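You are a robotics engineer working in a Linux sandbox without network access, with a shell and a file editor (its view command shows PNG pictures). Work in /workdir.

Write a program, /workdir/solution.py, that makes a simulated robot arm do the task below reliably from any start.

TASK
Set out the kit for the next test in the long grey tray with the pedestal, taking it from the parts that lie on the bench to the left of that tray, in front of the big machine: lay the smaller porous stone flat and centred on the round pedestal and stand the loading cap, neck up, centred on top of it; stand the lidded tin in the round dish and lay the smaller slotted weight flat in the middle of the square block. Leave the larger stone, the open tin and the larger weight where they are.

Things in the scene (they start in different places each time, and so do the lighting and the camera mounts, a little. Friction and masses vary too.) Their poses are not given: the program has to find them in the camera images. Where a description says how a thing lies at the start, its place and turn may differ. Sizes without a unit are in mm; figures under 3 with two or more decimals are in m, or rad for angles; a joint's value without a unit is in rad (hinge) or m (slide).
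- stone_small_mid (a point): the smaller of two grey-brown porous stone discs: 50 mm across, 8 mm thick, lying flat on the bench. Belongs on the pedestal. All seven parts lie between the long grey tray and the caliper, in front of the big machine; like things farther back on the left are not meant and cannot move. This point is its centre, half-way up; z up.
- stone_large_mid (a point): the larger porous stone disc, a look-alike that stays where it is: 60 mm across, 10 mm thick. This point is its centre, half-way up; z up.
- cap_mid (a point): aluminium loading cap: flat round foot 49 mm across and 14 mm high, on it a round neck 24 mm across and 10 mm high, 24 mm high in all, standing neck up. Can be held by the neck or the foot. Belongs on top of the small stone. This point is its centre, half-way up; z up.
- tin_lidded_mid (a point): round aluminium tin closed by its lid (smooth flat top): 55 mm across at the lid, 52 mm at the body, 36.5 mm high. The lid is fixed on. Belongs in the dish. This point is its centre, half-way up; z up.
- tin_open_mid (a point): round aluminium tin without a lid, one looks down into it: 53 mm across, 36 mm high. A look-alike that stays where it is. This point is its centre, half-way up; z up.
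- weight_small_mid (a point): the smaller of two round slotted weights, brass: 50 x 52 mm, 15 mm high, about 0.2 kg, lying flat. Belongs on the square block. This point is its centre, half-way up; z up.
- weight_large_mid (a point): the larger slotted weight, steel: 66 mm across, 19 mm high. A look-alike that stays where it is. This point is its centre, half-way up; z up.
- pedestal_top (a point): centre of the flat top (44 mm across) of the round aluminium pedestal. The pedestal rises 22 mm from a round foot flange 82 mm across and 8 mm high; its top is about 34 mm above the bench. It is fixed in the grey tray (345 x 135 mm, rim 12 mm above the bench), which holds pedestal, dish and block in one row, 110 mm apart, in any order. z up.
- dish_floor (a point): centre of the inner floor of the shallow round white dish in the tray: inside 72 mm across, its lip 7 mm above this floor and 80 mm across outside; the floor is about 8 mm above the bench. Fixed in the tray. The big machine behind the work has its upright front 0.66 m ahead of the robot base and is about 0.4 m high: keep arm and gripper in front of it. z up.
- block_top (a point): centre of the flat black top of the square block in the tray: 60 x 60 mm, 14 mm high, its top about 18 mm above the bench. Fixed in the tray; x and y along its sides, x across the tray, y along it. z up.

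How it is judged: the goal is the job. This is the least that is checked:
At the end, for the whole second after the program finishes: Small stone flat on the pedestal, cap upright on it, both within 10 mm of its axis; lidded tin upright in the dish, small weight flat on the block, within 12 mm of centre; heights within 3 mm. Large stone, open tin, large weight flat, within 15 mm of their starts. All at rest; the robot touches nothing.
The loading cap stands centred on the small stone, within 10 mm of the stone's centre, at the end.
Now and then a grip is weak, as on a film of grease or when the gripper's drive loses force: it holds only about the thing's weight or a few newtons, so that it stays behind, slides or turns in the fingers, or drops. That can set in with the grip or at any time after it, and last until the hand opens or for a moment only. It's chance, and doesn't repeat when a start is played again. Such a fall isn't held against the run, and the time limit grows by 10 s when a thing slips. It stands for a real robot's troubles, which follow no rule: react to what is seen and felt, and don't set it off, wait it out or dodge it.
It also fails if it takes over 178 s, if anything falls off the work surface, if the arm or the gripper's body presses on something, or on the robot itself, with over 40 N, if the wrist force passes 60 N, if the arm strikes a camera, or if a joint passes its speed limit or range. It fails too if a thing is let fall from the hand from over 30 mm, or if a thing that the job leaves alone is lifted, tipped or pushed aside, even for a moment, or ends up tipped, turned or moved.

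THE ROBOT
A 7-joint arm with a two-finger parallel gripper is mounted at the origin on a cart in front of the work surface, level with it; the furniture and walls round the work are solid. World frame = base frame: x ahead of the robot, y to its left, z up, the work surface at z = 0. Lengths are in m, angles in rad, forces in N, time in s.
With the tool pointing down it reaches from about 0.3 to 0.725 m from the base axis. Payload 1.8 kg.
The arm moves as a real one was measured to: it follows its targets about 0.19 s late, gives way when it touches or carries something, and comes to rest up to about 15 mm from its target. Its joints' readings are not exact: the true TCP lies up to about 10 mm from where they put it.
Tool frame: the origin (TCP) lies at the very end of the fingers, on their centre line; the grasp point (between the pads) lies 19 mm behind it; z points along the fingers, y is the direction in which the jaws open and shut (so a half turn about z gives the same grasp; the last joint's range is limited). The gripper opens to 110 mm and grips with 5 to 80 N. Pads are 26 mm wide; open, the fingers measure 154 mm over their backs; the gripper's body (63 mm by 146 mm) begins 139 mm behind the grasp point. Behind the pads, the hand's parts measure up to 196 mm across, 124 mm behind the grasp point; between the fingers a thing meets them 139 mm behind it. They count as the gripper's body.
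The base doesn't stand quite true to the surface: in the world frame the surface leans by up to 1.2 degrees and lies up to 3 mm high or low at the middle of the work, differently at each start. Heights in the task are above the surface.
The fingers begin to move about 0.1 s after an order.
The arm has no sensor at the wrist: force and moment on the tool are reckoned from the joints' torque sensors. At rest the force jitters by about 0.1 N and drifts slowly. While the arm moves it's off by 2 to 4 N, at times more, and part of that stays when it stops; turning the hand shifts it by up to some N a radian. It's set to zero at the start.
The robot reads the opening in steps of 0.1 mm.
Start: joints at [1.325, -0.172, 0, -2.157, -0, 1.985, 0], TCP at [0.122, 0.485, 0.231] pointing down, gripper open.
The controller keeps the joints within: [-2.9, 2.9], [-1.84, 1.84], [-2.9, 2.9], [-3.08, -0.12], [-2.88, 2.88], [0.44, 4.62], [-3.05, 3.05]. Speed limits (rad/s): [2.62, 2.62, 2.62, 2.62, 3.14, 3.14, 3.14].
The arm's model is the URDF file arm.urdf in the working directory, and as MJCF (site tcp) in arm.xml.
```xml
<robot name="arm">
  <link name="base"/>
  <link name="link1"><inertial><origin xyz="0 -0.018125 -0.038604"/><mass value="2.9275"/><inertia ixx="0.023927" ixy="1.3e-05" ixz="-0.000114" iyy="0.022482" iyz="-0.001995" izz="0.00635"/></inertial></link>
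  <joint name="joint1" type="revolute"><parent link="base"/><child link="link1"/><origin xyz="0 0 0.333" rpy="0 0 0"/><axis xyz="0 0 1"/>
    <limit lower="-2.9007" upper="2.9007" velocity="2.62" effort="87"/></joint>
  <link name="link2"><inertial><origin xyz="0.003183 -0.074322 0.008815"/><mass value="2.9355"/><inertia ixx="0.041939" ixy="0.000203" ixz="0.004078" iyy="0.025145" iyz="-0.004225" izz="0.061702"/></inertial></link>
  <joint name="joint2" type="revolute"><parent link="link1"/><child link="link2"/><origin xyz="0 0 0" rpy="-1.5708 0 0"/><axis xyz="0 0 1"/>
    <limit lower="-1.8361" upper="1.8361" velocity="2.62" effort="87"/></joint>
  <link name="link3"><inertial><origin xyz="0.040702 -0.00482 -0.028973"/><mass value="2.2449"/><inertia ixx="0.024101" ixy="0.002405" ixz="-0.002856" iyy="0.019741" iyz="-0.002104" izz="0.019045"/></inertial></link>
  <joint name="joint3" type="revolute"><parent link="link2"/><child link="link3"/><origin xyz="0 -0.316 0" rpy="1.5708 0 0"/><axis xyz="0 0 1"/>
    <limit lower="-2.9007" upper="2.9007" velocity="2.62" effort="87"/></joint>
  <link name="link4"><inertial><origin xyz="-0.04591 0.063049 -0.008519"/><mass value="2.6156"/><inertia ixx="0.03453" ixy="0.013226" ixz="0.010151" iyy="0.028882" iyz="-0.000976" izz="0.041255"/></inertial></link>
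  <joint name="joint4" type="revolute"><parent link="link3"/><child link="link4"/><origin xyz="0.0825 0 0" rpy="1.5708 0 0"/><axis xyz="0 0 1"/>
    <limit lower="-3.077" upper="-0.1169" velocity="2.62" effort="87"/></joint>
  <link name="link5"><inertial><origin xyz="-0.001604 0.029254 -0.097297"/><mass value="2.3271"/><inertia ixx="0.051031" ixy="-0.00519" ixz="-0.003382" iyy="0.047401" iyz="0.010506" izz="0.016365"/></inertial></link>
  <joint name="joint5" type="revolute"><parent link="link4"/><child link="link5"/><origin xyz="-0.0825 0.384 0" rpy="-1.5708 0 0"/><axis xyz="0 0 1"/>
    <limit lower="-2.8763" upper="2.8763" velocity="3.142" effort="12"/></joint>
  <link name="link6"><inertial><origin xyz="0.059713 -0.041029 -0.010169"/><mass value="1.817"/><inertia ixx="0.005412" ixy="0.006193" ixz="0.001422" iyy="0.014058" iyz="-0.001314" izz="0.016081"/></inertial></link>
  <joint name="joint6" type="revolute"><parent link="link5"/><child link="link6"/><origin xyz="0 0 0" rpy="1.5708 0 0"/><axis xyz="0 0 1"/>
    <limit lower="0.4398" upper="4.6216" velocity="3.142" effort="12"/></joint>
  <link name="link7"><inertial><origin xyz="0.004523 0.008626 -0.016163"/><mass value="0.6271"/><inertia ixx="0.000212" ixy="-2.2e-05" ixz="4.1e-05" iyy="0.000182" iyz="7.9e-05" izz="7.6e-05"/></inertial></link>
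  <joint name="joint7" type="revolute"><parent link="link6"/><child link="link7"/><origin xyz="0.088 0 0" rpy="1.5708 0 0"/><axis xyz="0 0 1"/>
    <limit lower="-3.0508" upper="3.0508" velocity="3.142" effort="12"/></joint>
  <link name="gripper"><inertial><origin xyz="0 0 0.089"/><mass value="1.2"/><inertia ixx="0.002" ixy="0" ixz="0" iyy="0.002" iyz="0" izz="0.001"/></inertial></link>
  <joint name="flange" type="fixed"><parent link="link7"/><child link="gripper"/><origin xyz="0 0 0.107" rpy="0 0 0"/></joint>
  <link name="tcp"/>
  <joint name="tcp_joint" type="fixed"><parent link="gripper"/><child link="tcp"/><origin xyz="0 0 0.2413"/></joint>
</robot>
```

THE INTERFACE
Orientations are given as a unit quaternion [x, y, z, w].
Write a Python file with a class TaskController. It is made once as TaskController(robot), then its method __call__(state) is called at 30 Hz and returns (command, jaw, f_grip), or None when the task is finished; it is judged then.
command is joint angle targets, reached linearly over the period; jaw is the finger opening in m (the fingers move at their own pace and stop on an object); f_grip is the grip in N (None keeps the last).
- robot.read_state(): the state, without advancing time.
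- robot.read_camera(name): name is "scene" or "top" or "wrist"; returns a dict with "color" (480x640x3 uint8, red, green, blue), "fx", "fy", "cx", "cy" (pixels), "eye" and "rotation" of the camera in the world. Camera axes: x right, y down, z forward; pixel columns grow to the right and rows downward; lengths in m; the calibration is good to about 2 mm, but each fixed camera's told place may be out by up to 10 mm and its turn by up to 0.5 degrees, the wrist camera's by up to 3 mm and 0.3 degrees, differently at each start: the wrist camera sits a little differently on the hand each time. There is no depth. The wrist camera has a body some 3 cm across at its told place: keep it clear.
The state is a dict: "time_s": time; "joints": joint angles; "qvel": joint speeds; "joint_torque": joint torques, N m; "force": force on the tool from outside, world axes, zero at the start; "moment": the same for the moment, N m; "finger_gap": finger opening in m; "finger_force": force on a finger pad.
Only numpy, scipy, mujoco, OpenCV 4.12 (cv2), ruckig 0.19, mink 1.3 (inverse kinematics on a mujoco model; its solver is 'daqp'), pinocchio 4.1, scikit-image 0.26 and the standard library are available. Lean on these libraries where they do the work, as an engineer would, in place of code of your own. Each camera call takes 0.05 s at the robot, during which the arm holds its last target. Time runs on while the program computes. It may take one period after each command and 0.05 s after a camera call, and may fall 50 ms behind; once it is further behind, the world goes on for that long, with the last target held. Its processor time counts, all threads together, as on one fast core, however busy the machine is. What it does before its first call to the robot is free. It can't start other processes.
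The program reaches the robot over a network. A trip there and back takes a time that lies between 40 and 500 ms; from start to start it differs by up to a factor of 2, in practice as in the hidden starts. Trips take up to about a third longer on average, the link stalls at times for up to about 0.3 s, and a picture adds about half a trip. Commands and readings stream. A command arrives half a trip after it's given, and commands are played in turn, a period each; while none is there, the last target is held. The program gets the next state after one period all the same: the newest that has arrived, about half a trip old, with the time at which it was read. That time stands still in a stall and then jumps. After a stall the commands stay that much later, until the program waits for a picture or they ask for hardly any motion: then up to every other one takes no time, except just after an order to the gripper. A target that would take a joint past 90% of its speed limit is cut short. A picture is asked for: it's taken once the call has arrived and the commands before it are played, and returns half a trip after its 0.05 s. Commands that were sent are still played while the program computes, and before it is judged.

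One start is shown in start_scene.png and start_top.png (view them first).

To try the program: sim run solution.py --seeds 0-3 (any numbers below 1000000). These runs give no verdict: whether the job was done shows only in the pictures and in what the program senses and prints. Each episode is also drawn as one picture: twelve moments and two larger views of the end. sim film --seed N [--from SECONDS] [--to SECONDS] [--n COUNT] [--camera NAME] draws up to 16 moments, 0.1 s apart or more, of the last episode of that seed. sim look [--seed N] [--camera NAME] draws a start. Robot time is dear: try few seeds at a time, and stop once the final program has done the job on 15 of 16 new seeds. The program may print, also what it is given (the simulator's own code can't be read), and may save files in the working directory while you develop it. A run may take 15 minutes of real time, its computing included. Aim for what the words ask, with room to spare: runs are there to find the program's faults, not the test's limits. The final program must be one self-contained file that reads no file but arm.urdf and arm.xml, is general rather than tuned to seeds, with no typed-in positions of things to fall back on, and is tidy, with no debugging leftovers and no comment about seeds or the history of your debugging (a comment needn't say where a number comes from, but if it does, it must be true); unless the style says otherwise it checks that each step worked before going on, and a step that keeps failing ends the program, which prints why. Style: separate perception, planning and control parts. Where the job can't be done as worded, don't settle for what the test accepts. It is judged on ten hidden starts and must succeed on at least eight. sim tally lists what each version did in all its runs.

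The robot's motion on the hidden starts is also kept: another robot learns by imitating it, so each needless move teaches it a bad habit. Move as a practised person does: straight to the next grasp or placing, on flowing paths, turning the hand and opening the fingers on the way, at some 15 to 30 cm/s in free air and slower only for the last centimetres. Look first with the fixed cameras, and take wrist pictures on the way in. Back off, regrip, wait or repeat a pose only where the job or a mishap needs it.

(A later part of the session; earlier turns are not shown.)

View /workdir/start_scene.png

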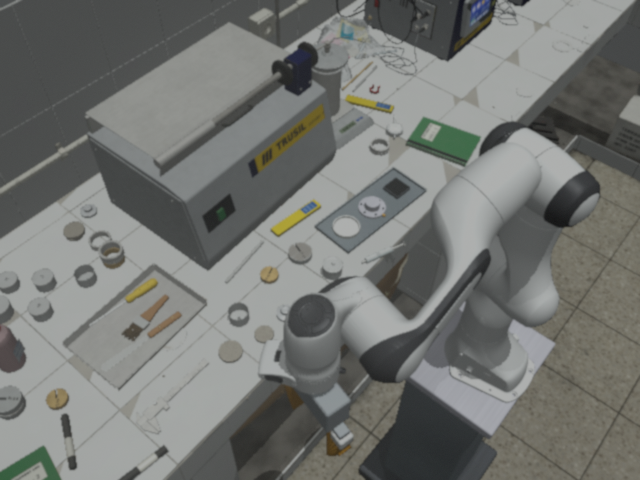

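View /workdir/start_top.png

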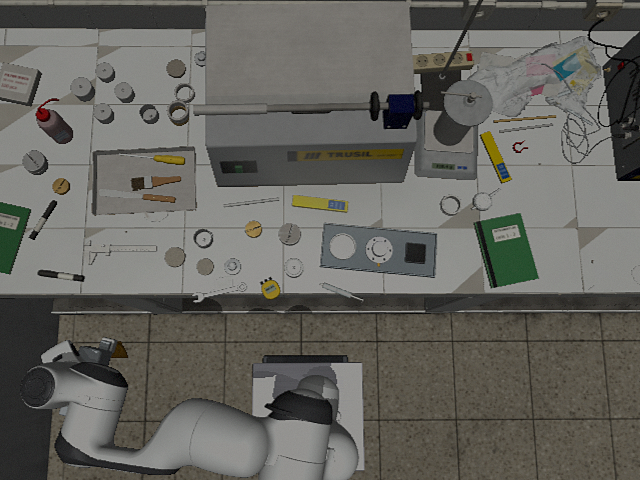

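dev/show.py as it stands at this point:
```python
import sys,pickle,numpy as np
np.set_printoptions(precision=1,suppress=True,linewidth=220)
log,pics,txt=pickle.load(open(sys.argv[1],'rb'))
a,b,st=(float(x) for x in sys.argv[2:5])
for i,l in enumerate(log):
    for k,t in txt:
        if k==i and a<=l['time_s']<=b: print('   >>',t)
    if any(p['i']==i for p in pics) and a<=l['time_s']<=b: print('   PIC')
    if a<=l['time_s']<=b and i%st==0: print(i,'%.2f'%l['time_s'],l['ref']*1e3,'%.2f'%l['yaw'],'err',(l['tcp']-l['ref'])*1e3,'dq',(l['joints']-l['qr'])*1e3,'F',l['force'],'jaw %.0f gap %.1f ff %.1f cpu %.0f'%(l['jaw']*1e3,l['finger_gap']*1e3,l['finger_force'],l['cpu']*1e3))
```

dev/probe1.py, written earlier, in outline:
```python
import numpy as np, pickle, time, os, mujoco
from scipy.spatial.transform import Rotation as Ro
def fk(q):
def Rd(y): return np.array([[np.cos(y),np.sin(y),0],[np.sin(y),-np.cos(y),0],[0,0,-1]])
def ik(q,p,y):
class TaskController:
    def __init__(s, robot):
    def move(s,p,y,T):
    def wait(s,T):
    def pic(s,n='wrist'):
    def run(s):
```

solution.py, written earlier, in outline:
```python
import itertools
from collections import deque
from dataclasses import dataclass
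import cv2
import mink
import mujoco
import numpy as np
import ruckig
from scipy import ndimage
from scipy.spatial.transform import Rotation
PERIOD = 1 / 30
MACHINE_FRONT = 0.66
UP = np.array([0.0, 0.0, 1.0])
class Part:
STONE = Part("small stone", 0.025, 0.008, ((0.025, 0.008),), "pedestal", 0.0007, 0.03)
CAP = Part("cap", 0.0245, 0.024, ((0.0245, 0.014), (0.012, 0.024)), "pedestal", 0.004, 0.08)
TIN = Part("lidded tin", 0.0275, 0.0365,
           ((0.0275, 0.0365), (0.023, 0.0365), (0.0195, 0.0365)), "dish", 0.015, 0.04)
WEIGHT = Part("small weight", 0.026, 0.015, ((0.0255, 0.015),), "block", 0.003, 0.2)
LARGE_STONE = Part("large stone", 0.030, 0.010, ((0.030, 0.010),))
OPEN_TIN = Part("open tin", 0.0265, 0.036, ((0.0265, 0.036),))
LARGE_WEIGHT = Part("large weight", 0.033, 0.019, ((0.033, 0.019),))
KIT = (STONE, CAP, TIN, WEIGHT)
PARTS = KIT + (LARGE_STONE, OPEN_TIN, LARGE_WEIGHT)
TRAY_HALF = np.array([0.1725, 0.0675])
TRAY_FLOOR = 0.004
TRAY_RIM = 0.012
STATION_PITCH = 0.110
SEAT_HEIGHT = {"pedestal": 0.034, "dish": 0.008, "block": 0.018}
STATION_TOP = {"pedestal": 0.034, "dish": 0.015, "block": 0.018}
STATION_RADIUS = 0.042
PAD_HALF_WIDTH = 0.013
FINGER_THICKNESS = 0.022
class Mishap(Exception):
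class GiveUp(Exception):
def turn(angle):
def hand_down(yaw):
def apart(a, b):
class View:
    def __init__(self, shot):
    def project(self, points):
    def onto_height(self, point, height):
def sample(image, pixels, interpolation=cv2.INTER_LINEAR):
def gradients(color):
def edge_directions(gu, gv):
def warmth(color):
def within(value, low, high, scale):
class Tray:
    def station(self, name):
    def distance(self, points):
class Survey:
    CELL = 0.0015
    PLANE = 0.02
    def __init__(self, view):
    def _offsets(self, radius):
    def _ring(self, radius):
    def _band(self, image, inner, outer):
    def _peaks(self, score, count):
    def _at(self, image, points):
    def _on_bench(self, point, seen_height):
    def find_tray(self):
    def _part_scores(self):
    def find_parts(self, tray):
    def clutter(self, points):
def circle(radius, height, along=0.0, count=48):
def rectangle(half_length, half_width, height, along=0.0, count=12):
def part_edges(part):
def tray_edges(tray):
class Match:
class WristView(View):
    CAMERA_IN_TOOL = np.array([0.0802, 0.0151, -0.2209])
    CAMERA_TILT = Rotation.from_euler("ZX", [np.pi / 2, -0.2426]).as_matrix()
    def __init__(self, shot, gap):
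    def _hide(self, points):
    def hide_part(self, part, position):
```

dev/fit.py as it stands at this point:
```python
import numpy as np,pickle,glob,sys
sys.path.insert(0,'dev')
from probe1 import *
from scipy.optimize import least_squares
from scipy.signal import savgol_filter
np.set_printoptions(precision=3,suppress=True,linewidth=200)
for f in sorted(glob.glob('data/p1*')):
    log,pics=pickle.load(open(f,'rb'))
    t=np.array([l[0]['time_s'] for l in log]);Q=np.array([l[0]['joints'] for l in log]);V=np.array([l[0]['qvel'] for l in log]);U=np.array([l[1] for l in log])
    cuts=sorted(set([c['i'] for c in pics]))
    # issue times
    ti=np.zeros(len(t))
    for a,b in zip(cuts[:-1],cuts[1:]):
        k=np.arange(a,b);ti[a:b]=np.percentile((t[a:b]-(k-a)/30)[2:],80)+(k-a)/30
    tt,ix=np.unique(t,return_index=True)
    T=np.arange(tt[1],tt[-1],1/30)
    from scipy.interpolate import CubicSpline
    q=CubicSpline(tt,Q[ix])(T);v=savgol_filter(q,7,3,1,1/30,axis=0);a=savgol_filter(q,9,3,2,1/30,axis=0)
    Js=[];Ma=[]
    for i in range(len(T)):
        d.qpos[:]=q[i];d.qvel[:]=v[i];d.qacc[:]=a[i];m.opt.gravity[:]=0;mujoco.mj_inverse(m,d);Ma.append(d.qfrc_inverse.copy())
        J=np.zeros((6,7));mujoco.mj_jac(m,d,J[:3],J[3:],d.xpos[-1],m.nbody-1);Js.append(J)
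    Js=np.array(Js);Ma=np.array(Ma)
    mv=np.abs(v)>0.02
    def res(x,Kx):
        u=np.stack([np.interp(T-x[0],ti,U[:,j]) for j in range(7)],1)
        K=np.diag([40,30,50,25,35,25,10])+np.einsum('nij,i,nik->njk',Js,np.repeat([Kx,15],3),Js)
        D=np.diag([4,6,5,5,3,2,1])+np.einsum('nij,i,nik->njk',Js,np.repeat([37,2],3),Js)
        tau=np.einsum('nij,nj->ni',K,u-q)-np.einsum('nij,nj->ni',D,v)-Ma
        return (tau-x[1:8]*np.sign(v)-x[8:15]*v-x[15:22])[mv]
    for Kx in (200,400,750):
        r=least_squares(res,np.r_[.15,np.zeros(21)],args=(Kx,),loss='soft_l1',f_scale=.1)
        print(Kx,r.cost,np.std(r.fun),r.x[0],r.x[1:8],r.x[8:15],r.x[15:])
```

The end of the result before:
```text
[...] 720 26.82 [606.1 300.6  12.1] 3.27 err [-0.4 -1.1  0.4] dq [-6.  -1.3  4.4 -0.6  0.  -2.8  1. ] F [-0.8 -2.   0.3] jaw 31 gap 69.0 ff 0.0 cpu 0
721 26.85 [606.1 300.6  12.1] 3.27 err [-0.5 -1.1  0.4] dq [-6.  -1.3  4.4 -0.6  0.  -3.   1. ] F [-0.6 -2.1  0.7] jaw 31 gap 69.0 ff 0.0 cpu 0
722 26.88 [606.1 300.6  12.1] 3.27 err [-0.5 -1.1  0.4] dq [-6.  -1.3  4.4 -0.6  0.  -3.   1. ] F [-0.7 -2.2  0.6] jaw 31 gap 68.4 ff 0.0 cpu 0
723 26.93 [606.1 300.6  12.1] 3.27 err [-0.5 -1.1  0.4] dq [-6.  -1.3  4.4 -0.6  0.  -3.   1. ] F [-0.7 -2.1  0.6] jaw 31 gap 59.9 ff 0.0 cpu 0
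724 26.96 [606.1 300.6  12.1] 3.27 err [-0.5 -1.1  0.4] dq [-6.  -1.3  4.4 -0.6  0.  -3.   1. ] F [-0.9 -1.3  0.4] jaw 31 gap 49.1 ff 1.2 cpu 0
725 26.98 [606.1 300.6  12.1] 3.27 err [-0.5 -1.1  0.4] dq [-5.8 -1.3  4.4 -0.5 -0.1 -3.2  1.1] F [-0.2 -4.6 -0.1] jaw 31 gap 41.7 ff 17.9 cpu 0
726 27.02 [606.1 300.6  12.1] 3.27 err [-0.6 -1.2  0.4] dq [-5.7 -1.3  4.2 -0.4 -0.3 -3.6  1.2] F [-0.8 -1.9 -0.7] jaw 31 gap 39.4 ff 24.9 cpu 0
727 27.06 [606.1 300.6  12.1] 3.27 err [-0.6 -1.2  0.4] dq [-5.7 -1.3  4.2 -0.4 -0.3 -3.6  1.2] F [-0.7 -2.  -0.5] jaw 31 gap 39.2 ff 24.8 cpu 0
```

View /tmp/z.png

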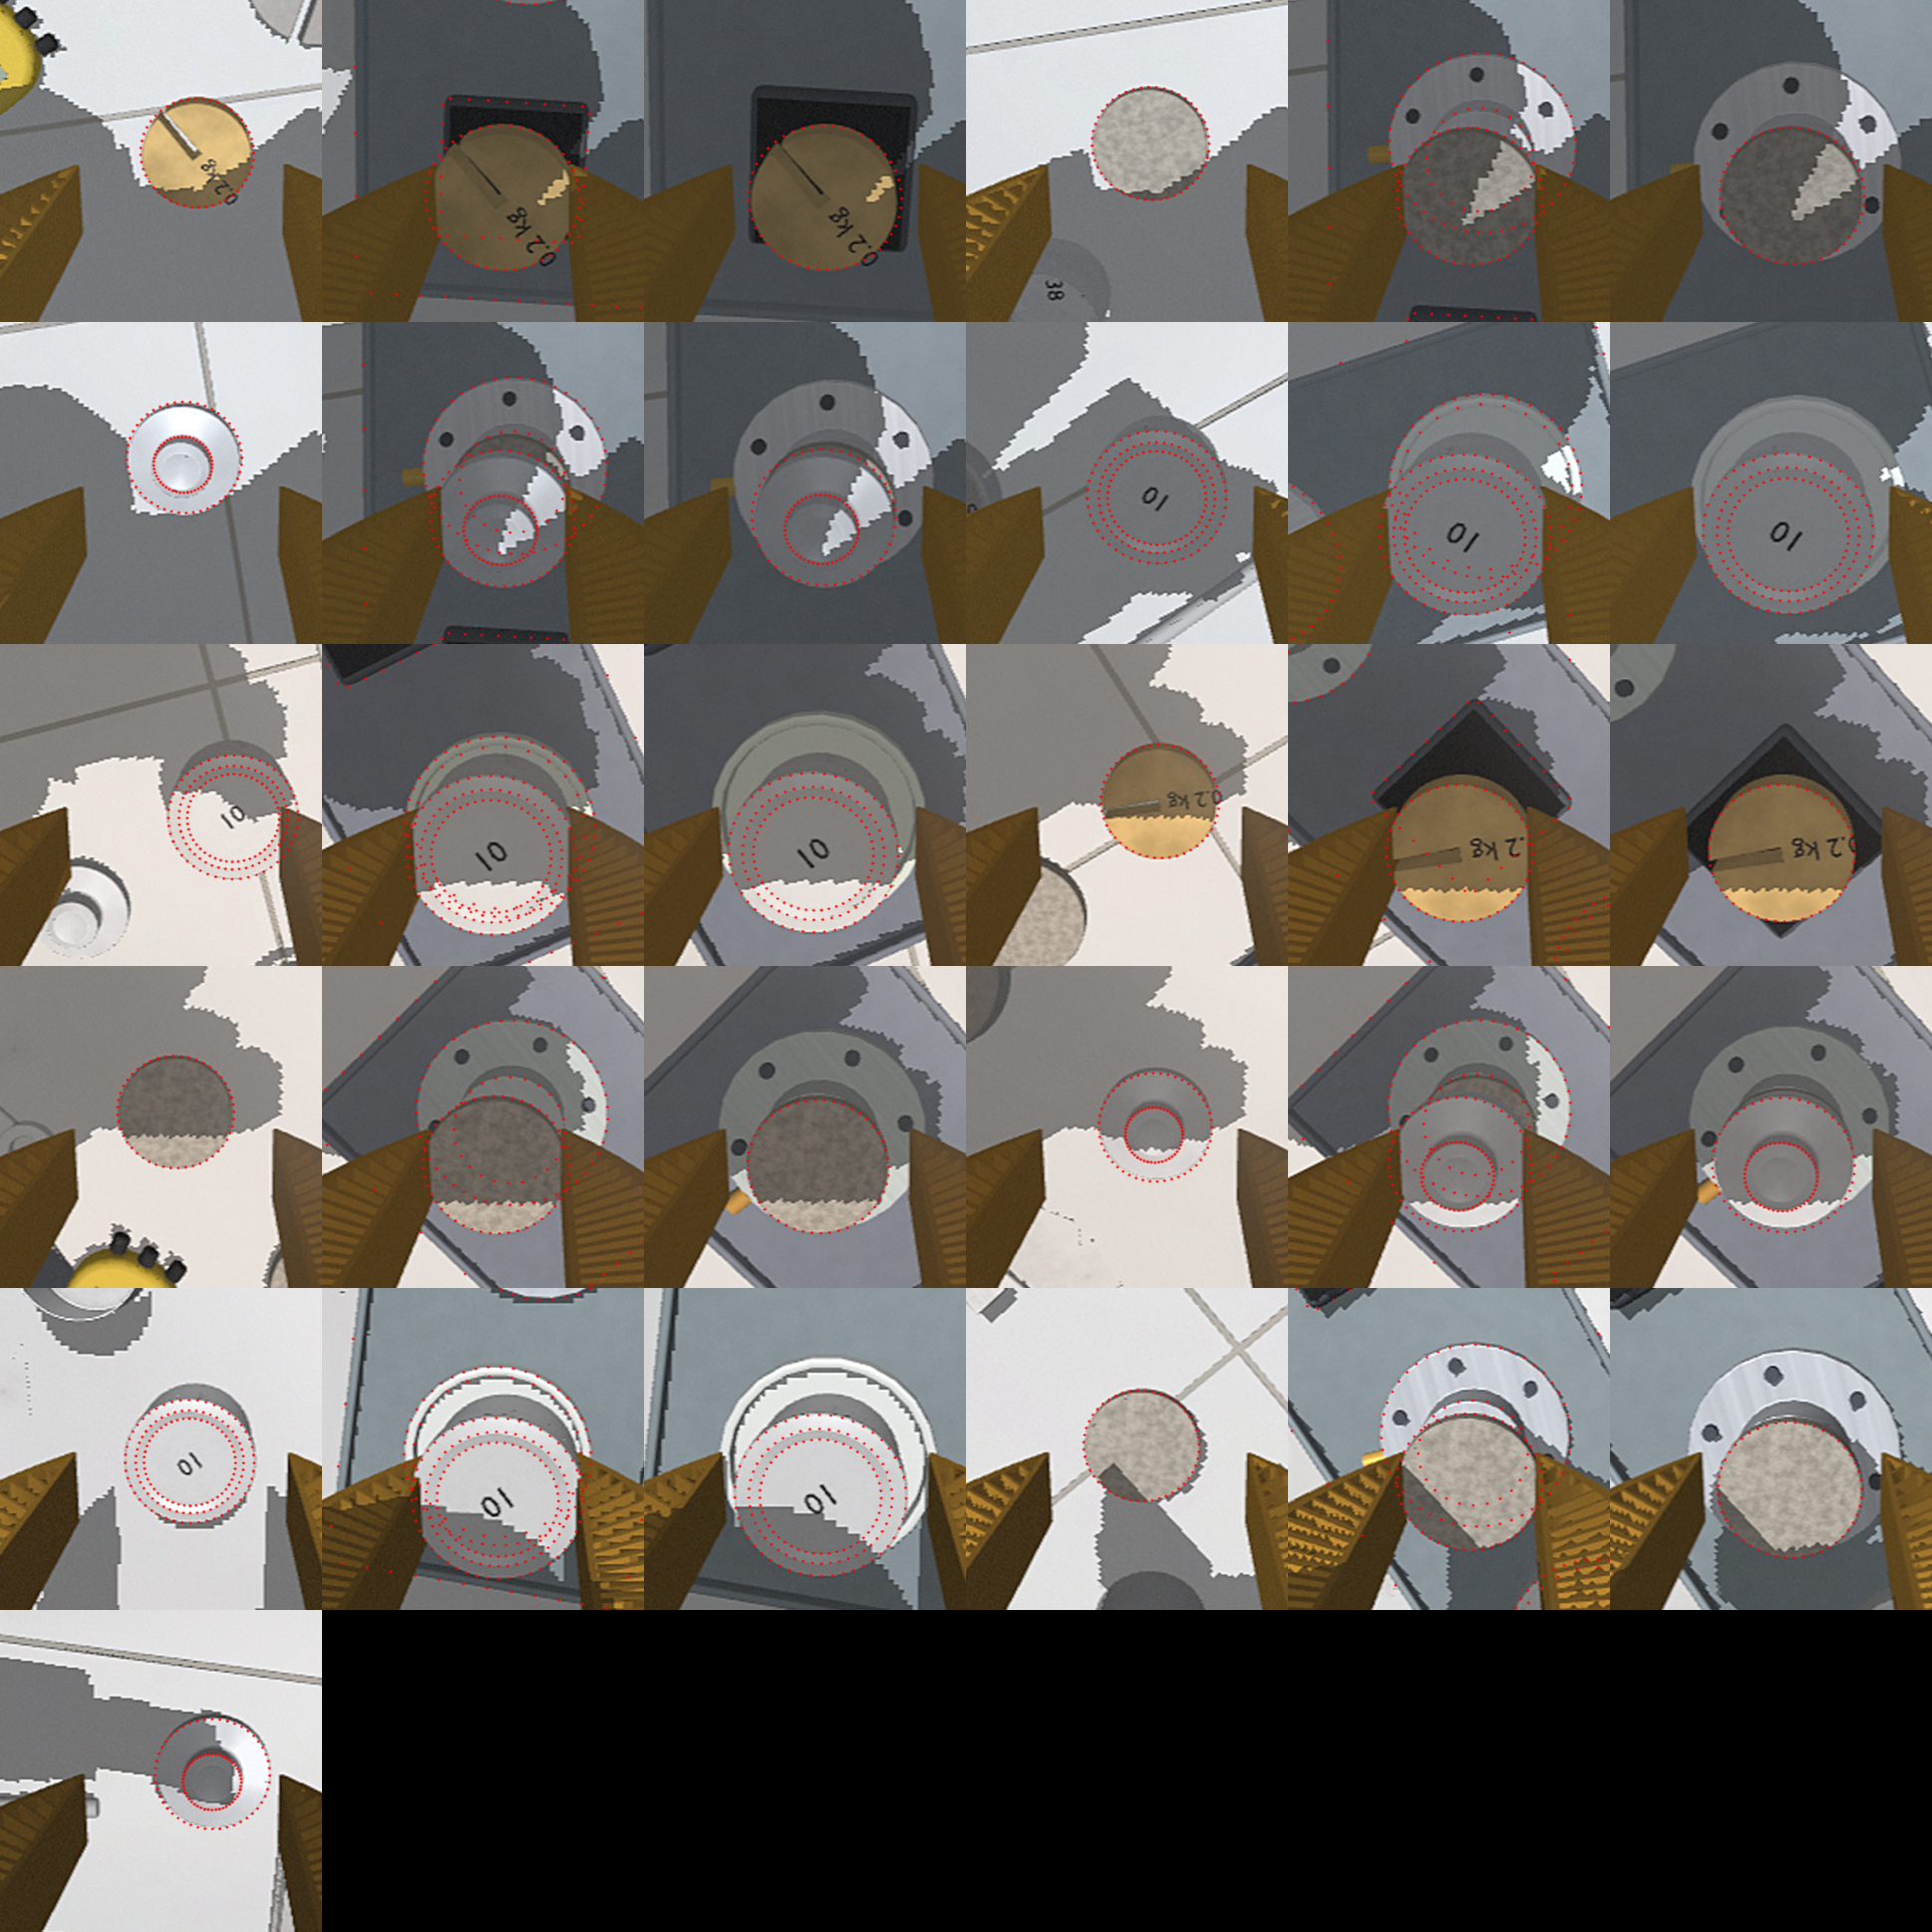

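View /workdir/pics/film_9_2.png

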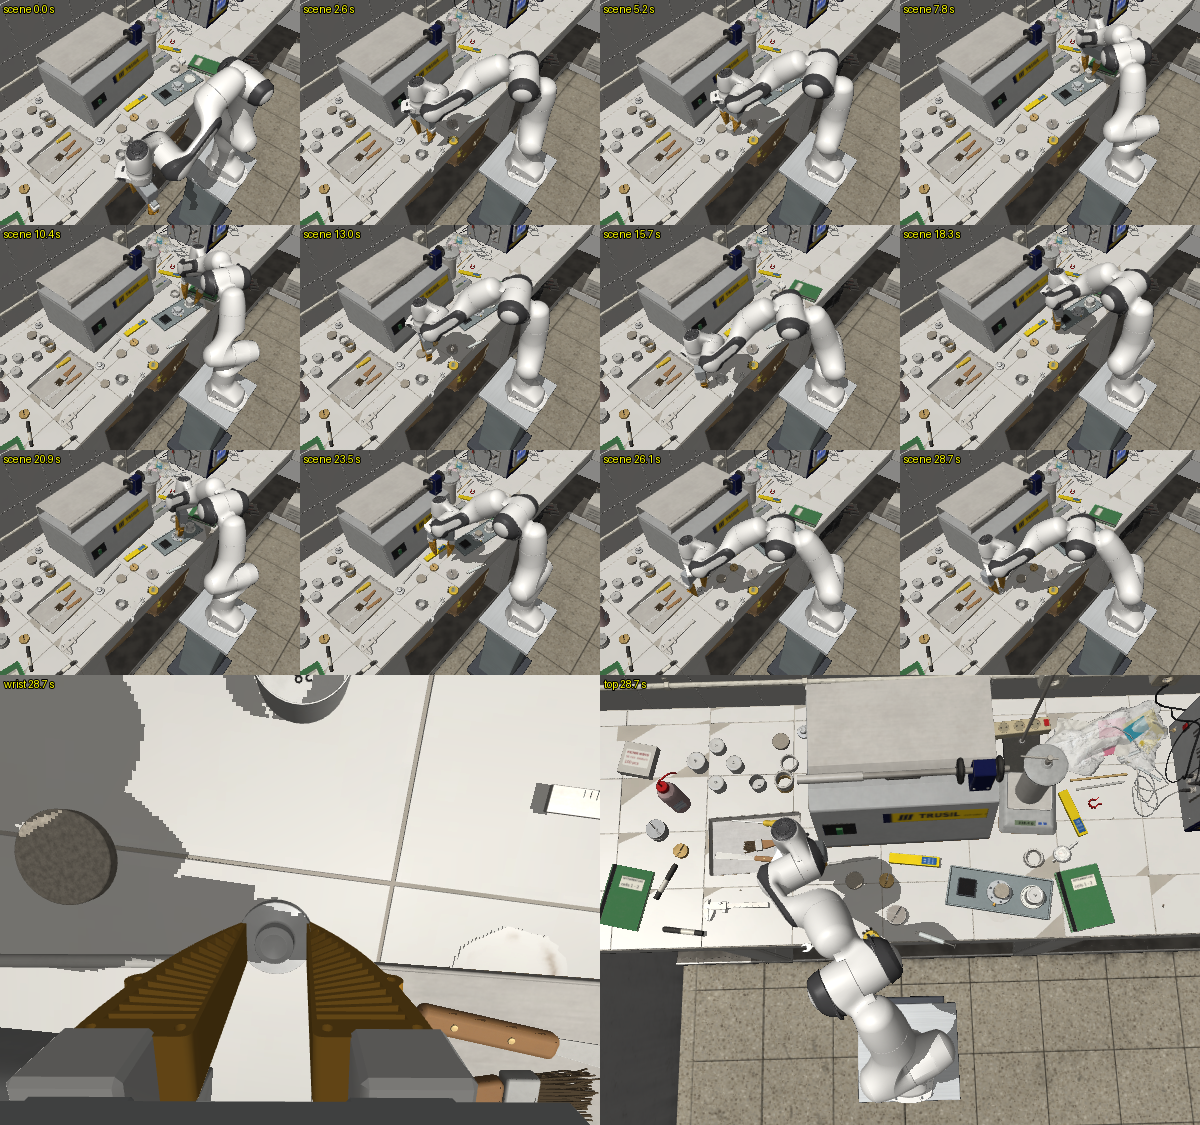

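```bash
cd /workdir; cat > dev/gaps.py <<'E'
import sys,pickle,numpy as np,itertools
for f in sys.argv[1:]:
    log,pics,txt=pickle.load(open(f,'rb'))
    for k,g in itertools.groupby(log,key=lambda l:l['held']):
        g=list(g)
        if k: print(f,k,'t %.1f'%g[0]['time_s'],[round(l['finger_gap']*1e3,1) for l in g[::12]],'ff',min(round(l['finger_force'],1) for l in g),max(round(l['finger_force'],1) for l in g))
E
python dev/gaps.py data/r_214440520.pkl data/r_214438759.pkl data/r_214435702.pkl
cat > dev/d.py <<'E'
import sys,pickle;sys.path.insert(0,'.')
from solution import *
T=[]
for f in ['data/r_214440520.pkl','data/r_214438759.pkl','data/r_214435702.pkl']:
  log,pics,txt=pickle.load(open(f,'rb'))
  P=[k[3] for c in pics if c['part']=='cap' for k in c['calls']][0]
  for c in pics:
    if c['name']!='wrist': continue
    v=View(c);u=v.project(P+.01*UP).astype(int)
    if 60<u[0]<580 and 60<u[1]<300:
        im=cv2.resize(c['color'][u[1]-50:u[1]+50,u[0]-50:u[0]+50,::-1],None,fx=4.5,fy=4.5,interpolation=cv2.INTER_CUBIC);T.append(np.clip(im*(235/np.percentile(im,98)),0,255).astype('u1'))
    if c['part']=='cap': break
T+=[T[0]*0]*(-len(T)%4)
cv2.imwrite('/tmp/z.png',np.vstack([np.hstack(T[i:i+4]) for i in range(0,len(T),4)]))
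E
python dev/d.py
```

View /tmp/z.png

```text
data/r_214440520.pkl small weight t 5.8 [45.7, 45.7, 45.7, 45.7, 45.7, 45.7, 45.7, 45.7, 45.7, 45.7, 45.7] ff 25.0 25.1
data/r_214440520.pkl small stone t 16.6 [46.0, 46.0, 46.0, 46.0, 46.0, 46.0, 46.0, 46.0, 46.0, 46.0, 46.0] ff 25.0 25.0
data/r_214440520.pkl cap t 26.4 [43.2, 43.2, 43.2, 43.2, 43.2, 43.2, 43.2, 43.2] ff 24.7 25.1
data/r_214440520.pkl lidded tin t 35.1 [49.4, 49.4, 49.4, 49.4, 49.4, 49.4, 49.4, 49.4, 49.4] ff 25.0 25.0
data/r_214438759.pkl lidded tin t 4.3 [49.9, 49.9, 49.9, 49.9, 49.9, 49.9, 49.9, 49.9, 49.9, 49.9, 49.9] ff 25.0 25.0
data/r_214438759.pkl small weight t 13.9 [46.0, 46.0, 46.0, 46.0, 46.0, 46.0, 46.0, 46.0] ff 25.0 25.0
data/r_214438759.pkl small stone t 22.3 [45.9, 45.9, 45.9, 45.9, 45.9, 45.9, 45.9, 46.0] ff 25.0 25.0
data/r_214438759.pkl cap t 30.2 [42.8, 42.8, 42.8, 42.8, 42.8, 42.8, 42.8, 42.8, 42.8] ff 24.9 25.2
data/r_214435702.pkl lidded tin t 4.2 [50.0, 50.0, 50.0, 50.0, 50.0, 50.0, 50.0, 50.0, 50.0, 50.0, 50.0, 50.0, 50.0] ff 25.0 25.0
data/r_214435702.pkl small stone t 15.7 [46.0, 45.1, 46.5, 46.5, 46.5, 46.5, 46.5, 46.5, 46.5, 46.5, 46.5, 46.8, 44.1] ff 7.1 25.3
```

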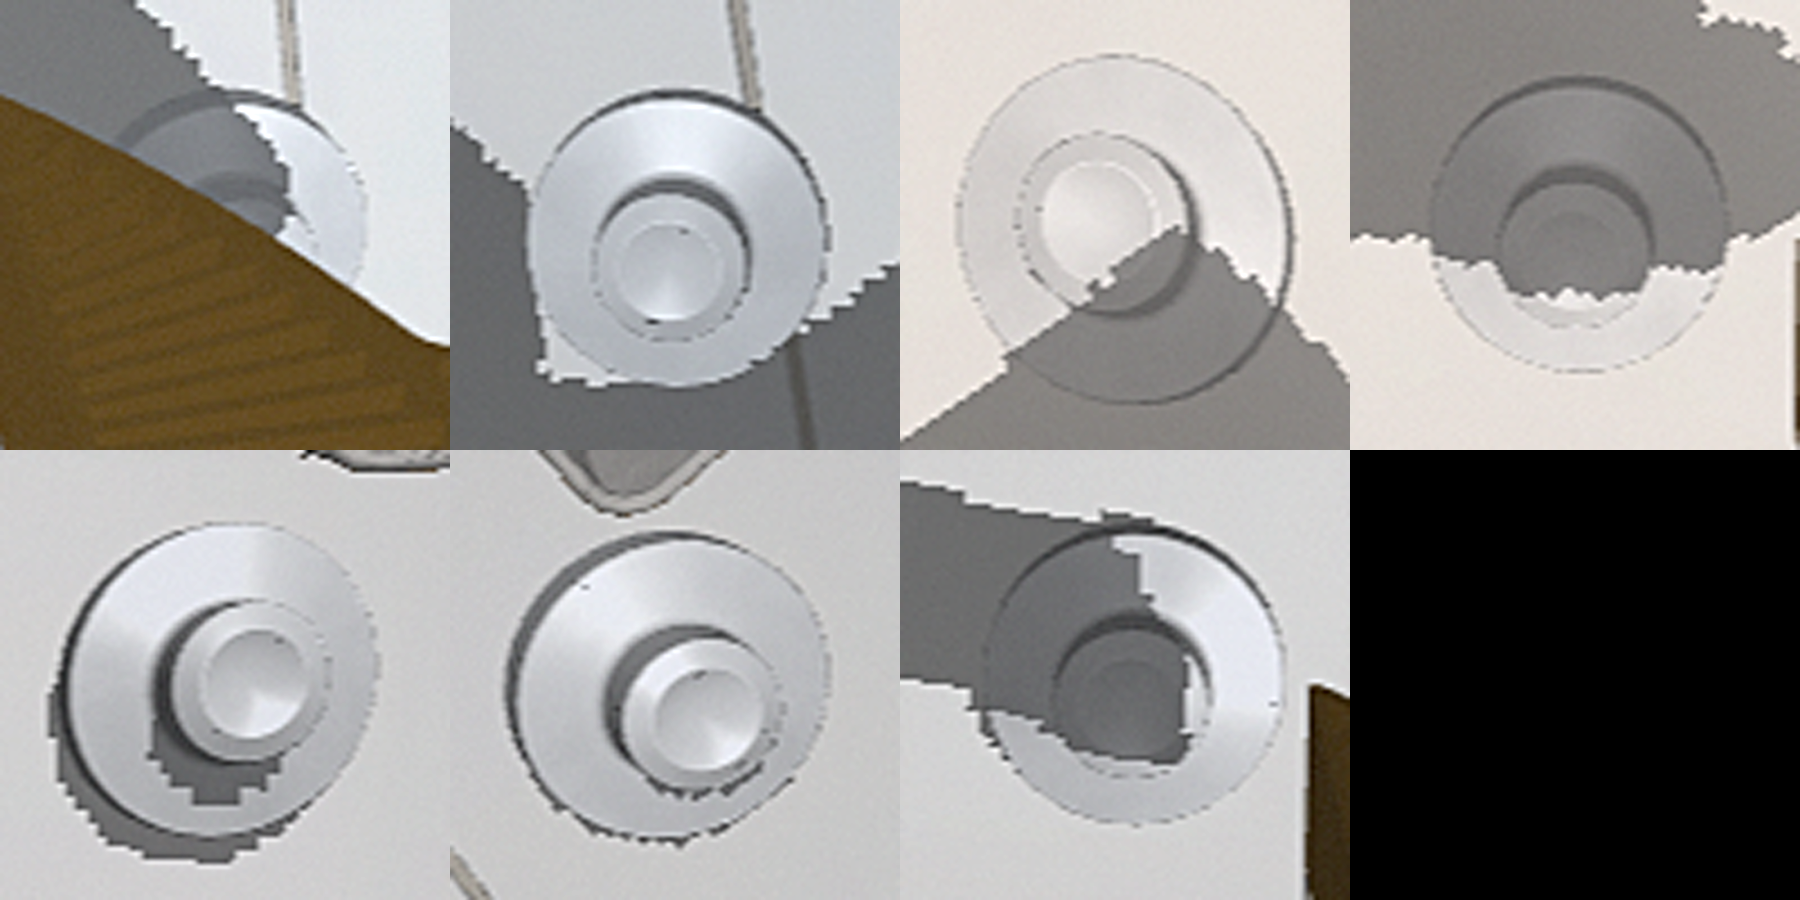

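```bash
cd /workdir; python dev/show.py data/r_214435702.pkl 15.6 16.6 1 | cut -c1-60,110-; python dev/show.py data/r_214435702.pkl 19.9 21.6 1| cut -c1-75,110-
cat > dev/d.py <<'E'
import sys,pickle;sys.path.insert(0,'.')
from solution import *
np.set_printoptions(precision=2,suppress=True,linewidth=220)
R=[]
for f in ['data/r_214440520.pkl','data/r_214438759.pkl','data/r_214435702.pkl']:
  log,pics,txt=pickle.load(open(f,'rb'))
  P=[k[3] for c in pics if c['part']=='cap' for k in c['calls']][0]
  for c in pics:
    if c['name']!='wrist': continue
    v=WristView(c,c['gap']);u=v.project(P+.01*UP).astype(int)
    if 60<u[0]<580 and 60<u[1]<260:
        ms=[v.locate(np.vstack([circle(.0245,z),circle(.012,.024)]),P,.008,.01) for z in np.arange(.003,.015,.001)]
        print(np.array([m.quality for m in ms]),np.array([m.position[2]*1e3 for m in ms[::2]]))
    if c['part']=='cap': break
E
python dev/d.py
```

```bash
cd /workdir; cat > dev/fit2.py <<'E'
import numpy as np,pickle,glob,sys
sys.path.insert(0,'dev')
from probe1 import *
from scipy.optimize import least_squares
from scipy.signal import savgol_filter
from scipy.interpolate import CubicSpline
np.set_printoptions(precision=3,suppress=True,linewidth=200)
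m.opt.gravity[:]=0
for f in sys.argv[1:]:
    log,pics,txt=pickle.load(open(f,'rb'))
    t=np.array([l['time_s'] for l in log]);Q=np.array([l['joints'] for l in log]);U=np.array([l['u'] for l in log]);pay=np.array([l['payload'] for l in log])
    cuts=sorted(set([c['i'] for c in pics]+[len(t)]))
    ti=np.zeros(len(t))
    for a,b in zip(cuts[:-1],cuts[1:]):
        k=np.arange(a,b);ti[a:b]=np.percentile((t[a:b]-(k-a)/30)[2:],80)+(k-a)/30
    tt,ix=np.unique(t,return_index=True)
    T=np.arange(tt[1],tt[-1],1/30)
    q=CubicSpline(tt,Q[ix])(T);v=savgol_filter(q,5,3,1,1/30,axis=0);a=savgol_filter(q,7,3,2,1/30,axis=0);P=np.interp(T,t,pay)
    Js=[];Ma=[]
    for i in range(len(T)):
        d.qpos[:]=q[i];d.qvel[:]=v[i];d.qacc[:]=a[i];mujoco.mj_inverse(m,d);Ma.append(d.qfrc_inverse.copy())
        J=np.zeros((6,7));mujoco.mj_jac(m,d,J[:3],J[3:],d.xpos[-1],m.nbody-1);Js.append(J)
    Js=np.array(Js);Ma=np.array(Ma)
    js=[0,1,3,5,6]
    mv=(np.abs(v)>0.01)&(np.abs(v).max(1,keepdims=True)<.25);mv[:,[2,4]]=False
    def res(x,Kx=400):
        u=np.stack([np.interp(T-x[0],ti,U[:,j]) for j in range(7)],1)
        K=np.diag([40,30,50,25,35,25,10])+np.einsum('nij,i,nik->njk',Js,np.repeat([Kx,15],3),Js)
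        D=np.diag([4,6,5,5,3,2,1])+np.einsum('nij,i,nik->njk',Js,np.repeat([37,2],3),Js)
        tau=np.einsum('nij,nj->ni',K,u-q)-x[16]*np.einsum('nij,nj->ni',D,v)-x[17]*Ma-Js[:,2]*9.81*P[:,None]
        return (tau[:,js]-x[1:6]*np.sign(v[:,js])-x[6:11])[mv[:,js]]
    r=least_squares(res,np.r_[.15,np.zeros(15),1,1],loss='soft_l1',f_scale=.1)
    print(np.median(np.abs(r.fun)),r.x[0],r.x[1:6],r.x[6:11],r.x[16:])
    # friction at rest
E
python dev/fit2.py data/r_214440520.pkl data/r_214438759.pkl data/r_214435702.pkl
```

```text
415 15.60 [500.  364.5   9. ] 0.87 err [ 0.6 -1.3  1.4] dq [ 0. ] jaw 32 gap 65.3 ff 0.0 cpu 0
416 15.63 [500.  364.5   9. ] 0.87 err [ 0.6 -1.3  1.4] dq [-0.3] jaw 32 gap 55.8 ff 0.0 cpu 0
417 15.68 [500.  364.5   9. ] 0.87 err [ 0.6 -1.2  1.4] dq [-0.3] jaw 32 gap 46.0 ff 25.0 cpu 1
418 15.71 [500.  364.5   9. ] 0.87 err [ 0.6 -1.2  1.4] dq [-0.1] jaw 32 gap 46.0 ff 25.0 cpu 0
419 15.72 [500.  364.5   9. ] 0.87 err [ 0.6 -1.2  1.3] dq [-0.1] jaw 32 gap 46.0 ff 25.0 cpu 0
420 15.76 [500.  364.5   9.3] 0.87 err [ 0.6 -1.2  1.1] dq [-0. ] jaw 32 gap 46.0 ff 25.0 cpu 1
421 15.79 [500.  364.5  10. ] 0.87 err [ 0.6 -1.2  0.4] dq [ 0. ] jaw 32 gap 46.0 ff 25.0 cpu 0
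422 15.82 [500.  364.5  11.4] 0.87 err [ 0.6 -1.2 -1. ] dq [-0. ] jaw 32 gap 46.0 ff 25.0 cpu 0
423 15.87 [500.  364.5  13.6] 0.87 err [ 0.6 -1.2 -3.2] dq [-0. ] jaw 32 gap 46.0 ff 25.0 cpu 0
424 15.90 [500.  364.5  16.7] 0.87 err [ 0.6 -1.2 -6.3] dq [-0.1] jaw 32 gap 46.0 ff 25.0 cpu 0
425 15.93 [500.  364.5  20.6] 0.87 err [  0.6  -1.2 -10.3] d.2 -0. ] jaw 32 gap 46.0 ff 25.0 cpu 0
426 15.94 [500.  364.5  25.2] 0.87 err [  0.6  -1.2 -14.9] d.1  0. ] jaw 32 gap 46.0 ff 25.0 cpu 1
427 16.01 [500.  364.5  30.2] 0.87 err [  0.6  -1.2 -19.9] d.1 -0. ] jaw 32 gap 46.0 ff 25.0 cpu 0
428 16.04 [500.  364.3  35.5] 0.87 err [  0.6  -1.  -25. ] d.2 -0.6] jaw 32 gap 46.0 ff 25.0 cpu 0
429 16.07 [500.1 363.7  40.6] 0.87 err [  0.5  -0.4 -30.1] d.1 -1. ] jaw 32 gap 46.0 ff 25.0 cpu 0
430 16.10 [500.2 362.5  45.6] 0.87 err [  0.5   0.9 -34.4] d.  -1.5] jaw 32 gap 46.0 ff 25.0 cpu 0
431 16.13 [500.3 360.7  50.1] 0.87 err [  0.6   2.9 -37.7] d.2 -2.3] jaw 32 gap 45.1 ff 11.2 cpu 0
432 16.18 [500.4 357.9  53.8] 0.87 err [  0.7   5.8 -38.6] d.2 -1.9] jaw 32 gap 46.2 ff 7.7 cpu 1
433 16.21 [500.5 354.3  56.8] 0.87 err [  0.9   9.6 -38.1] d.6 -1.9] jaw 32 gap 46.3 ff 7.2 cpu 0
434 16.24 [500.6 349.7  58.8] 0.87 err [  1.1  14.3 -35.9] d.5 -2.3] jaw 32 gap 46.5 ff 7.1 cpu 0
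435 16.27 [500.7 344.3  60. ] 0.87 err [  1.2  19.9 -33.4] d.7 -2.5] jaw 32 gap 46.5 ff 7.1 cpu 0
436 16.30 [500.8 338.   60.6] 0.87 err [  1.4  26.4 -28.7] d.  -1.5] jaw 32 gap 46.5 ff 7.1 cpu 0
437 16.34 [500.8 330.8  60.8] 0.87 err [  1.6  33.5 -22. ] d.4 -0.9] jaw 32 gap 46.5 ff 7.1 cpu 0
438 16.37 [500.9 322.9  60.8] 0.87 err [  1.7  41.1 -18. ] d.3 -0.9] jaw 32 gap 46.5 ff 7.1 cpu 0
439 16.40 [501.  314.5  60.8] 0.87 err [  1.7  48.5 -12.9] d 0.7  0.2 -1. ] jaw 32 gap 46.5 ff 7.1 cpu 0
440 16.43 [501.1 305.7  60.8] 0.87 err [ 1.7 55.4 -8.3] dq [6  1.9 -0.4] jaw 32 gap 46.5 ff 7.1 cpu 0
441 16.47 [501.2 296.7  60.8] 0.87 err [ 1.7 61.4 -4.7] dq [ 1.  0.6] jaw 32 gap 46.5 ff 7.1 cpu 0
442 16.50 [501.3 287.7  60.8] 0.87 err [ 1.7 66.3 -2. ] dq [ 1.2 0.7] jaw 32 gap 46.5 ff 7.1 cpu 0
443 16.52 [501.4 278.7  60.8] 0.87 err [ 1.6 71.5 -0.7] dq [ 0.5 0.6] jaw 32 gap 46.5 ff 7.1 cpu 0
444 16.55 [501.5 269.7  60.8] 0.87 err [ 1.6 76.1  0.1] dq [ 0.8 1.2] jaw 32 gap 46.5 ff 7.1 cpu 1
445 16.60 [501.6 260.7  60.8] 0.87 err [ 1.6 74.5  0.4] dq [2  1.6  0.4] jaw 32 gap 46.5 ff 7.1 cpu 0
531 19.92 [ 507.  -331.3   38.9] 0.87 err [ 0.  -0.1 19.9] dq [  4.2 -31.4  0.4  0.2 -0.2] jaw 32 gap 46.5 ff 7.1 cpu 0
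532 19.95 [ 507.  -331.3   37.8] 0.87 err [-0.3 -0.4 19.2] dq [  3.5 -30.5  0.5  0.1 -0.1] jaw 32 gap 46.5 ff 7.1 cpu 0
533 19.98 [ 507.  -331.3   36.8] 0.87 err [-0.5 -0.6 17.6] dq [  3.1 -28.2  0.2 -0.  -1. ] jaw 32 gap 46.5 ff 7.1 cpu 0
534 20.02 [ 507.  -331.3   35.8] 0.87 err [-0.6 -0.6 15.5] dq [  2.9 -25.   0.5 -0.4 -1. ] jaw 32 gap 46.5 ff 7.1 cpu 0
535 20.05 [ 507.  -331.3   34.8] 0.87 err [-0.7 -0.6 13.2] dq [  2.9 -21.4 -0.2 -0.5 -2.3] jaw 32 gap 46.5 ff 7.1 cpu 0
536 20.08 [ 507.  -331.3   33.8] 0.87 err [-0.7 -0.5 10.9] dq [  2.9 -17.7 -0.7 -1.2 -2.6] jaw 32 gap 46.5 ff 7.1 cpu 0
537 20.12 [ 507.  -331.3   32.8] 0.87 err [-0.8 -0.5  9. ] dq [  2.9 -14.6 -0.7 -1.  -2.6] jaw 32 gap 46.5 ff 7.1 cpu 0
538 20.12 [ 507.  -331.3   31.8] 0.87 err [-0.8 -0.5  9.3] dq [  2.9 -15.2 -0.8 -1.  -2.9] jaw 32 gap 46.5 ff 7.1 cpu 0
539 20.16 [ 507.  -331.3   30.8] 0.87 err [-0.9 -0.5  8. ] dq [  2.9 -13.1 -1.2 -0.9 -3. ] jaw 32 gap 46.5 ff 7.1 cpu 0
540 20.22 [ 507.  -331.3   30. ] 0.87 err [-0.9 -0.5  6.4] dq [  2.9 -10.4 -1.2 -0.7 -2.8] jaw 32 gap 46.5 ff 7.1 cpu 0
541 20.25 [ 507.  -331.3   29.5] 0.87 err [-0.8 -0.5  6.1] dq [  2.9  -9.8 -0.9 -0.8 -2.4] jaw 32 gap 46.5 ff 7.1 cpu 0
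542 20.27 [ 507.  -331.3   29.1] 0.87 err [-0.7 -0.6  6.1] dq [  2.9  -9.6 -1.1 -0.8 -2.1] jaw 32 gap 46.5 ff 7.1 cpu 0
543 20.32 [ 507.  -331.3   28.7] 0.87 err [-0.5 -0.7  5.7] dq [  2.9  -8.9 -1.4 -0.7 -1. ] jaw 32 gap 46.5 ff 7.1 cpu 0
544 20.35 [ 507.  -331.3   28.3] 0.87 err [-0.5 -0.7  5.5] dq [  2.9  -8.6 -1.3 -0.9 -1.2] jaw 32 gap 46.6 ff 7.1 cpu 0
545 20.38 [ 507.  -331.3   27.9] 0.87 err [-0.4 -0.8  5.4] dq [  2.9  -8.3 -1.3 -0.8 -1.3] jaw 32 gap 46.8 ff 7.1 cpu 0
546 20.42 [ 507.  -331.3   27.5] 0.87 err [-0.4 -0.8  5.2] dq [  2.9  -8.1 -1.3 -1.1 -1.2] jaw 32 gap 46.8 ff 7.1 cpu 0
547 20.44 [ 507.  -331.3   27.1] 0.87 err [-0.4 -0.8  5.2] dq [  2.9  -8.1 -1.1 -0.9 -1. ] jaw 32 gap 46.8 ff 7.1 cpu 0
548 20.48 [ 507.  -331.3   26.7] 0.87 err [-0.4 -0.8  5. ] dq [  2.9  -7.9 -0.8 -1.  -1.2] jaw 32 gap 46.8 ff 7.1 cpu 0
549 20.52 [ 507.  -331.3   26.3] 0.87 err [-0.4 -0.8  4.8] dq [  2.9  -7.6 -1.1 -1.1 -1.6] jaw 32 gap 46.8 ff 7.1 cpu 0
550 20.55 [ 507.  -331.3   25.9] 0.87 err [-0.4 -0.8  4.9] dq [  2.9  -7.9 -0.9 -1.1 -1.6] jaw 32 gap 46.8 ff 7.1 cpu 0
551 20.58 [ 507.  -331.3   25.5] 0.87 err [-0.4 -0.8  5.1] dq [  2.9  -8.4 -0.9 -1.1 -1.3] jaw 32 gap 46.8 ff 7.1 cpu 0
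552 20.59 [ 507.  -331.3   25.1] 0.87 err [-0.4 -0.8  5.5] dq [  2.9  -9.  -0.9 -1.1 -1.1] jaw 32 gap 46.8 ff 7.1 cpu 0
553 20.62 [ 507.  -331.3   24.7] 0.87 err [-0.4 -0.8  5.7] dq [  2.9  -9.4 -1.  -1.1 -1.3] jaw 32 gap 46.8 ff 7.1 cpu 0
554 20.68 [ 507.  -331.3   24.3] 0.87 err [-0.4 -0.8  5.7] dq [  2.9  -9.5 -0.9 -0.9 -1.2] jaw 32 gap 46.8 ff 7.1 cpu 0
555 20.71 [ 507.  -331.3   23.9] 0.87 err [-0.4 -0.8  5.7] dq [  2.9  -9.6 -0.7 -1.  -1.3] jaw 32 gap 46.8 ff 7.1 cpu 0
556 20.75 [ 507.  -331.3   23.5] 0.87 err [-0.4 -0.8  5.6] dq [  2.9  -9.5 -1.  -1.1 -1.3] jaw 32 gap 46.8 ff 7.1 cpu 0
557 20.77 [ 507.  -331.3   23.1] 0.87 err [-0.4 -0.8  5.8] dq [  2.9  -9.7 -2.  -0.3  3.1] jaw 32 gap 44.4 ff 25.3 cpu 0
558 20.81 [ 507.  -331.3   22.7] 0.87 err [-0.4 -0.8  6.1] dq [  2.9 -10.4 -2.2 -0.4  1.8] jaw 32 gap 44.1 ff 25.0 cpu 0
   >> touch -0.0025 err [-0.0004 -0.0008 -0.0025]
559 20.83 [ 507.  -331.3   22.3] 0.87 err [-0.4 -0.8  6.5] dq [  2.9 -11.  -2.1 -0.4  2.4] jaw 32 gap 44.1 ff 25.0 cpu 0
560 20.88 [ 507.  -331.3   22.2] 0.87 err [-0.4 -0.8  6.6] dq [  2.9 -11.2 -2.1 -0.3  2.3] jaw 32 gap 44.1 ff 25.0 cpu 0
561 20.92 [ 507.  -331.3   22.5] 0.87 err [-0.4 -0.8  6.3] dq [  2.9 -10.7 -2.1 -0.4  2.2] jaw 32 gap 44.1 ff 25.0 cpu 0
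562 20.95 [ 507.  -331.3   23.3] 0.87 err [-0.4 -0.8  5.5] dq [  2.9  -9.2 -2.1 -0.4  2.3] jaw 32 gap 44.1 ff 25.0 cpu 0
563 20.98 [ 507.  -331.3   24.5] 0.87 err [-0.4 -0.8  4.2] dq [ 2.9 -7.1 -4.5  2.3] jaw 32 gap 44.1 ff 25.0 cpu 0
564 21.02 [ 507.  -331.3   25.9] 0.87 err [-0.4 -0.8  2.9] dq [ 2.9 -4.8 -4.4  2.5] jaw 32 gap 44.1 ff 25.0 cpu 0
565 21.04 [ 507.  -331.3   27.2] 0.87 err [-0.4 -0.8  1.6] dq [ 2.9 -2.6 -4.4  2.5] jaw 32 gap 44.1 ff 25.0 cpu 0
566 21.07 [ 507.  -331.3   28.1] 0.87 err [-0.4 -0.8  0.6] dq [ 2.9 -0.9 -4.4  2.5] jaw 32 gap 44.1 ff 25.0 cpu 0
567 21.12 [ 507.  -331.3   28.6] 0.87 err [-0.4 -0.8  0.1] dq [ 2.9 -0.  -4.5  2.7] jaw 32 gap 44.1 ff 25.0 cpu 0
568 21.15 [ 507.  -331.3   28.8] 0.87 err [-0.4 -0.8 -0. ] dq [ 2.9  0.2 -4.5  2.7] jaw 32 gap 44.1 ff 25.0 cpu 0
569 21.18 [ 507.  -331.3   28.8] 0.87 err [-0.4 -0.8 -0. ] dq [ 2.9  0.2 -4.5  2.7] jaw 32 gap 44.1 ff 25.0 cpu 1
570 21.22 [ 507.  -331.3   28.8] 0.87 err [-0.3 -0.8  0.1] dq [ 2.9 -0.1 -4.4 -0.5] jaw 70 gap 44.1 ff 25.0 cpu 1
571 21.23 [ 507.  -331.3   28.8] 0.87 err [-0.4 -0.8  0.2] dq [ 2.9 -0.3 -4.5 -2.1] jaw 70 gap 44.1 ff 25.0 cpu 0
572 21.25 [ 507.  -331.3   28.8] 0.87 err [-0.6 -0.7  0.3] dq [ 2.9 -0.6 -4.3 -2.5] jaw 70 gap 44.1 ff 25.0 cpu 0
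573 21.31 [ 507.  -331.3   28.8] 0.87 err [-1.  -0.4  0.6] dq [ 2.9 -1.3 -4.7 -2.7] jaw 70 gap 44.0 ff 25.0 cpu 0
574 21.32 [ 507.  -331.3   28.8] 0.87 err [-1.1 -0.4  0.6] dq [ 2.9 -1.4 -4.7 -2.5] jaw 70 gap 44.0 ff 25.0 cpu 0
575 21.36 [ 507.  -331.3   28.8] 0.87 err [-1.1 -0.4  0.7] dq [ 2.9 -1.5 -4.9 -2.6] jaw 70 gap 44.0 ff 25.0 cpu 0
   >> small stone set down off [-0.0035 -0.0024 -0.003 ] q 0.88
   PIC
576 21.41 [ 507.  -331.3   28.8] 0.87 err [-1.2 -0.3  0.6] dq [ 2.9 -1.4 -4.  -2.8] jaw 70 gap 44.0 ff 25.0 cpu 13
[0.79 0.79 0.8  0.8  0.8  0.8  0.8  0.8  0.79 0.8  0.8  0.81] [4.97 3.79 3.55 3.7  2.79 4.82]
[0.67 0.69 0.73 0.75 0.76 0.76 0.78 0.78 0.78 0.77 0.76 0.75] [-1.81  1.69  3.7   4.2   2.34 -0.25]
[0.7  0.68 0.7  0.72 0.74 0.76 0.77 0.77 0.77 0.77 0.76 0.75] [-9.22  1.83  3.73  6.45  6.74  5.08]
[0.64 0.75 0.75 0.76 0.77 0.78 0.79 0.79 0.8  0.81 0.82 0.83] [10.81 -2.54  1.08  3.54  7.49  3.72]
```

```text
0.16350249303549474 0.34536444729917765 [0.933 0.902 0.674 0.629 0.408] [ 0.481 -1.084  1.003  0.178  0.016] [1.129 0.923]
0.10571020649000806 0.2535012093459256 [0.742 1.243 0.839 0.641 0.403] [ 0.402 -1.033  0.893  0.155  0.016] [1.041 1.121]
0.12663091884692368 0.2626307670612183 [0.742 1.148 0.648 0.638 0.38 ] [ 0.248 -0.966  0.83   0.182  0.004] [1.116 1.082]
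```

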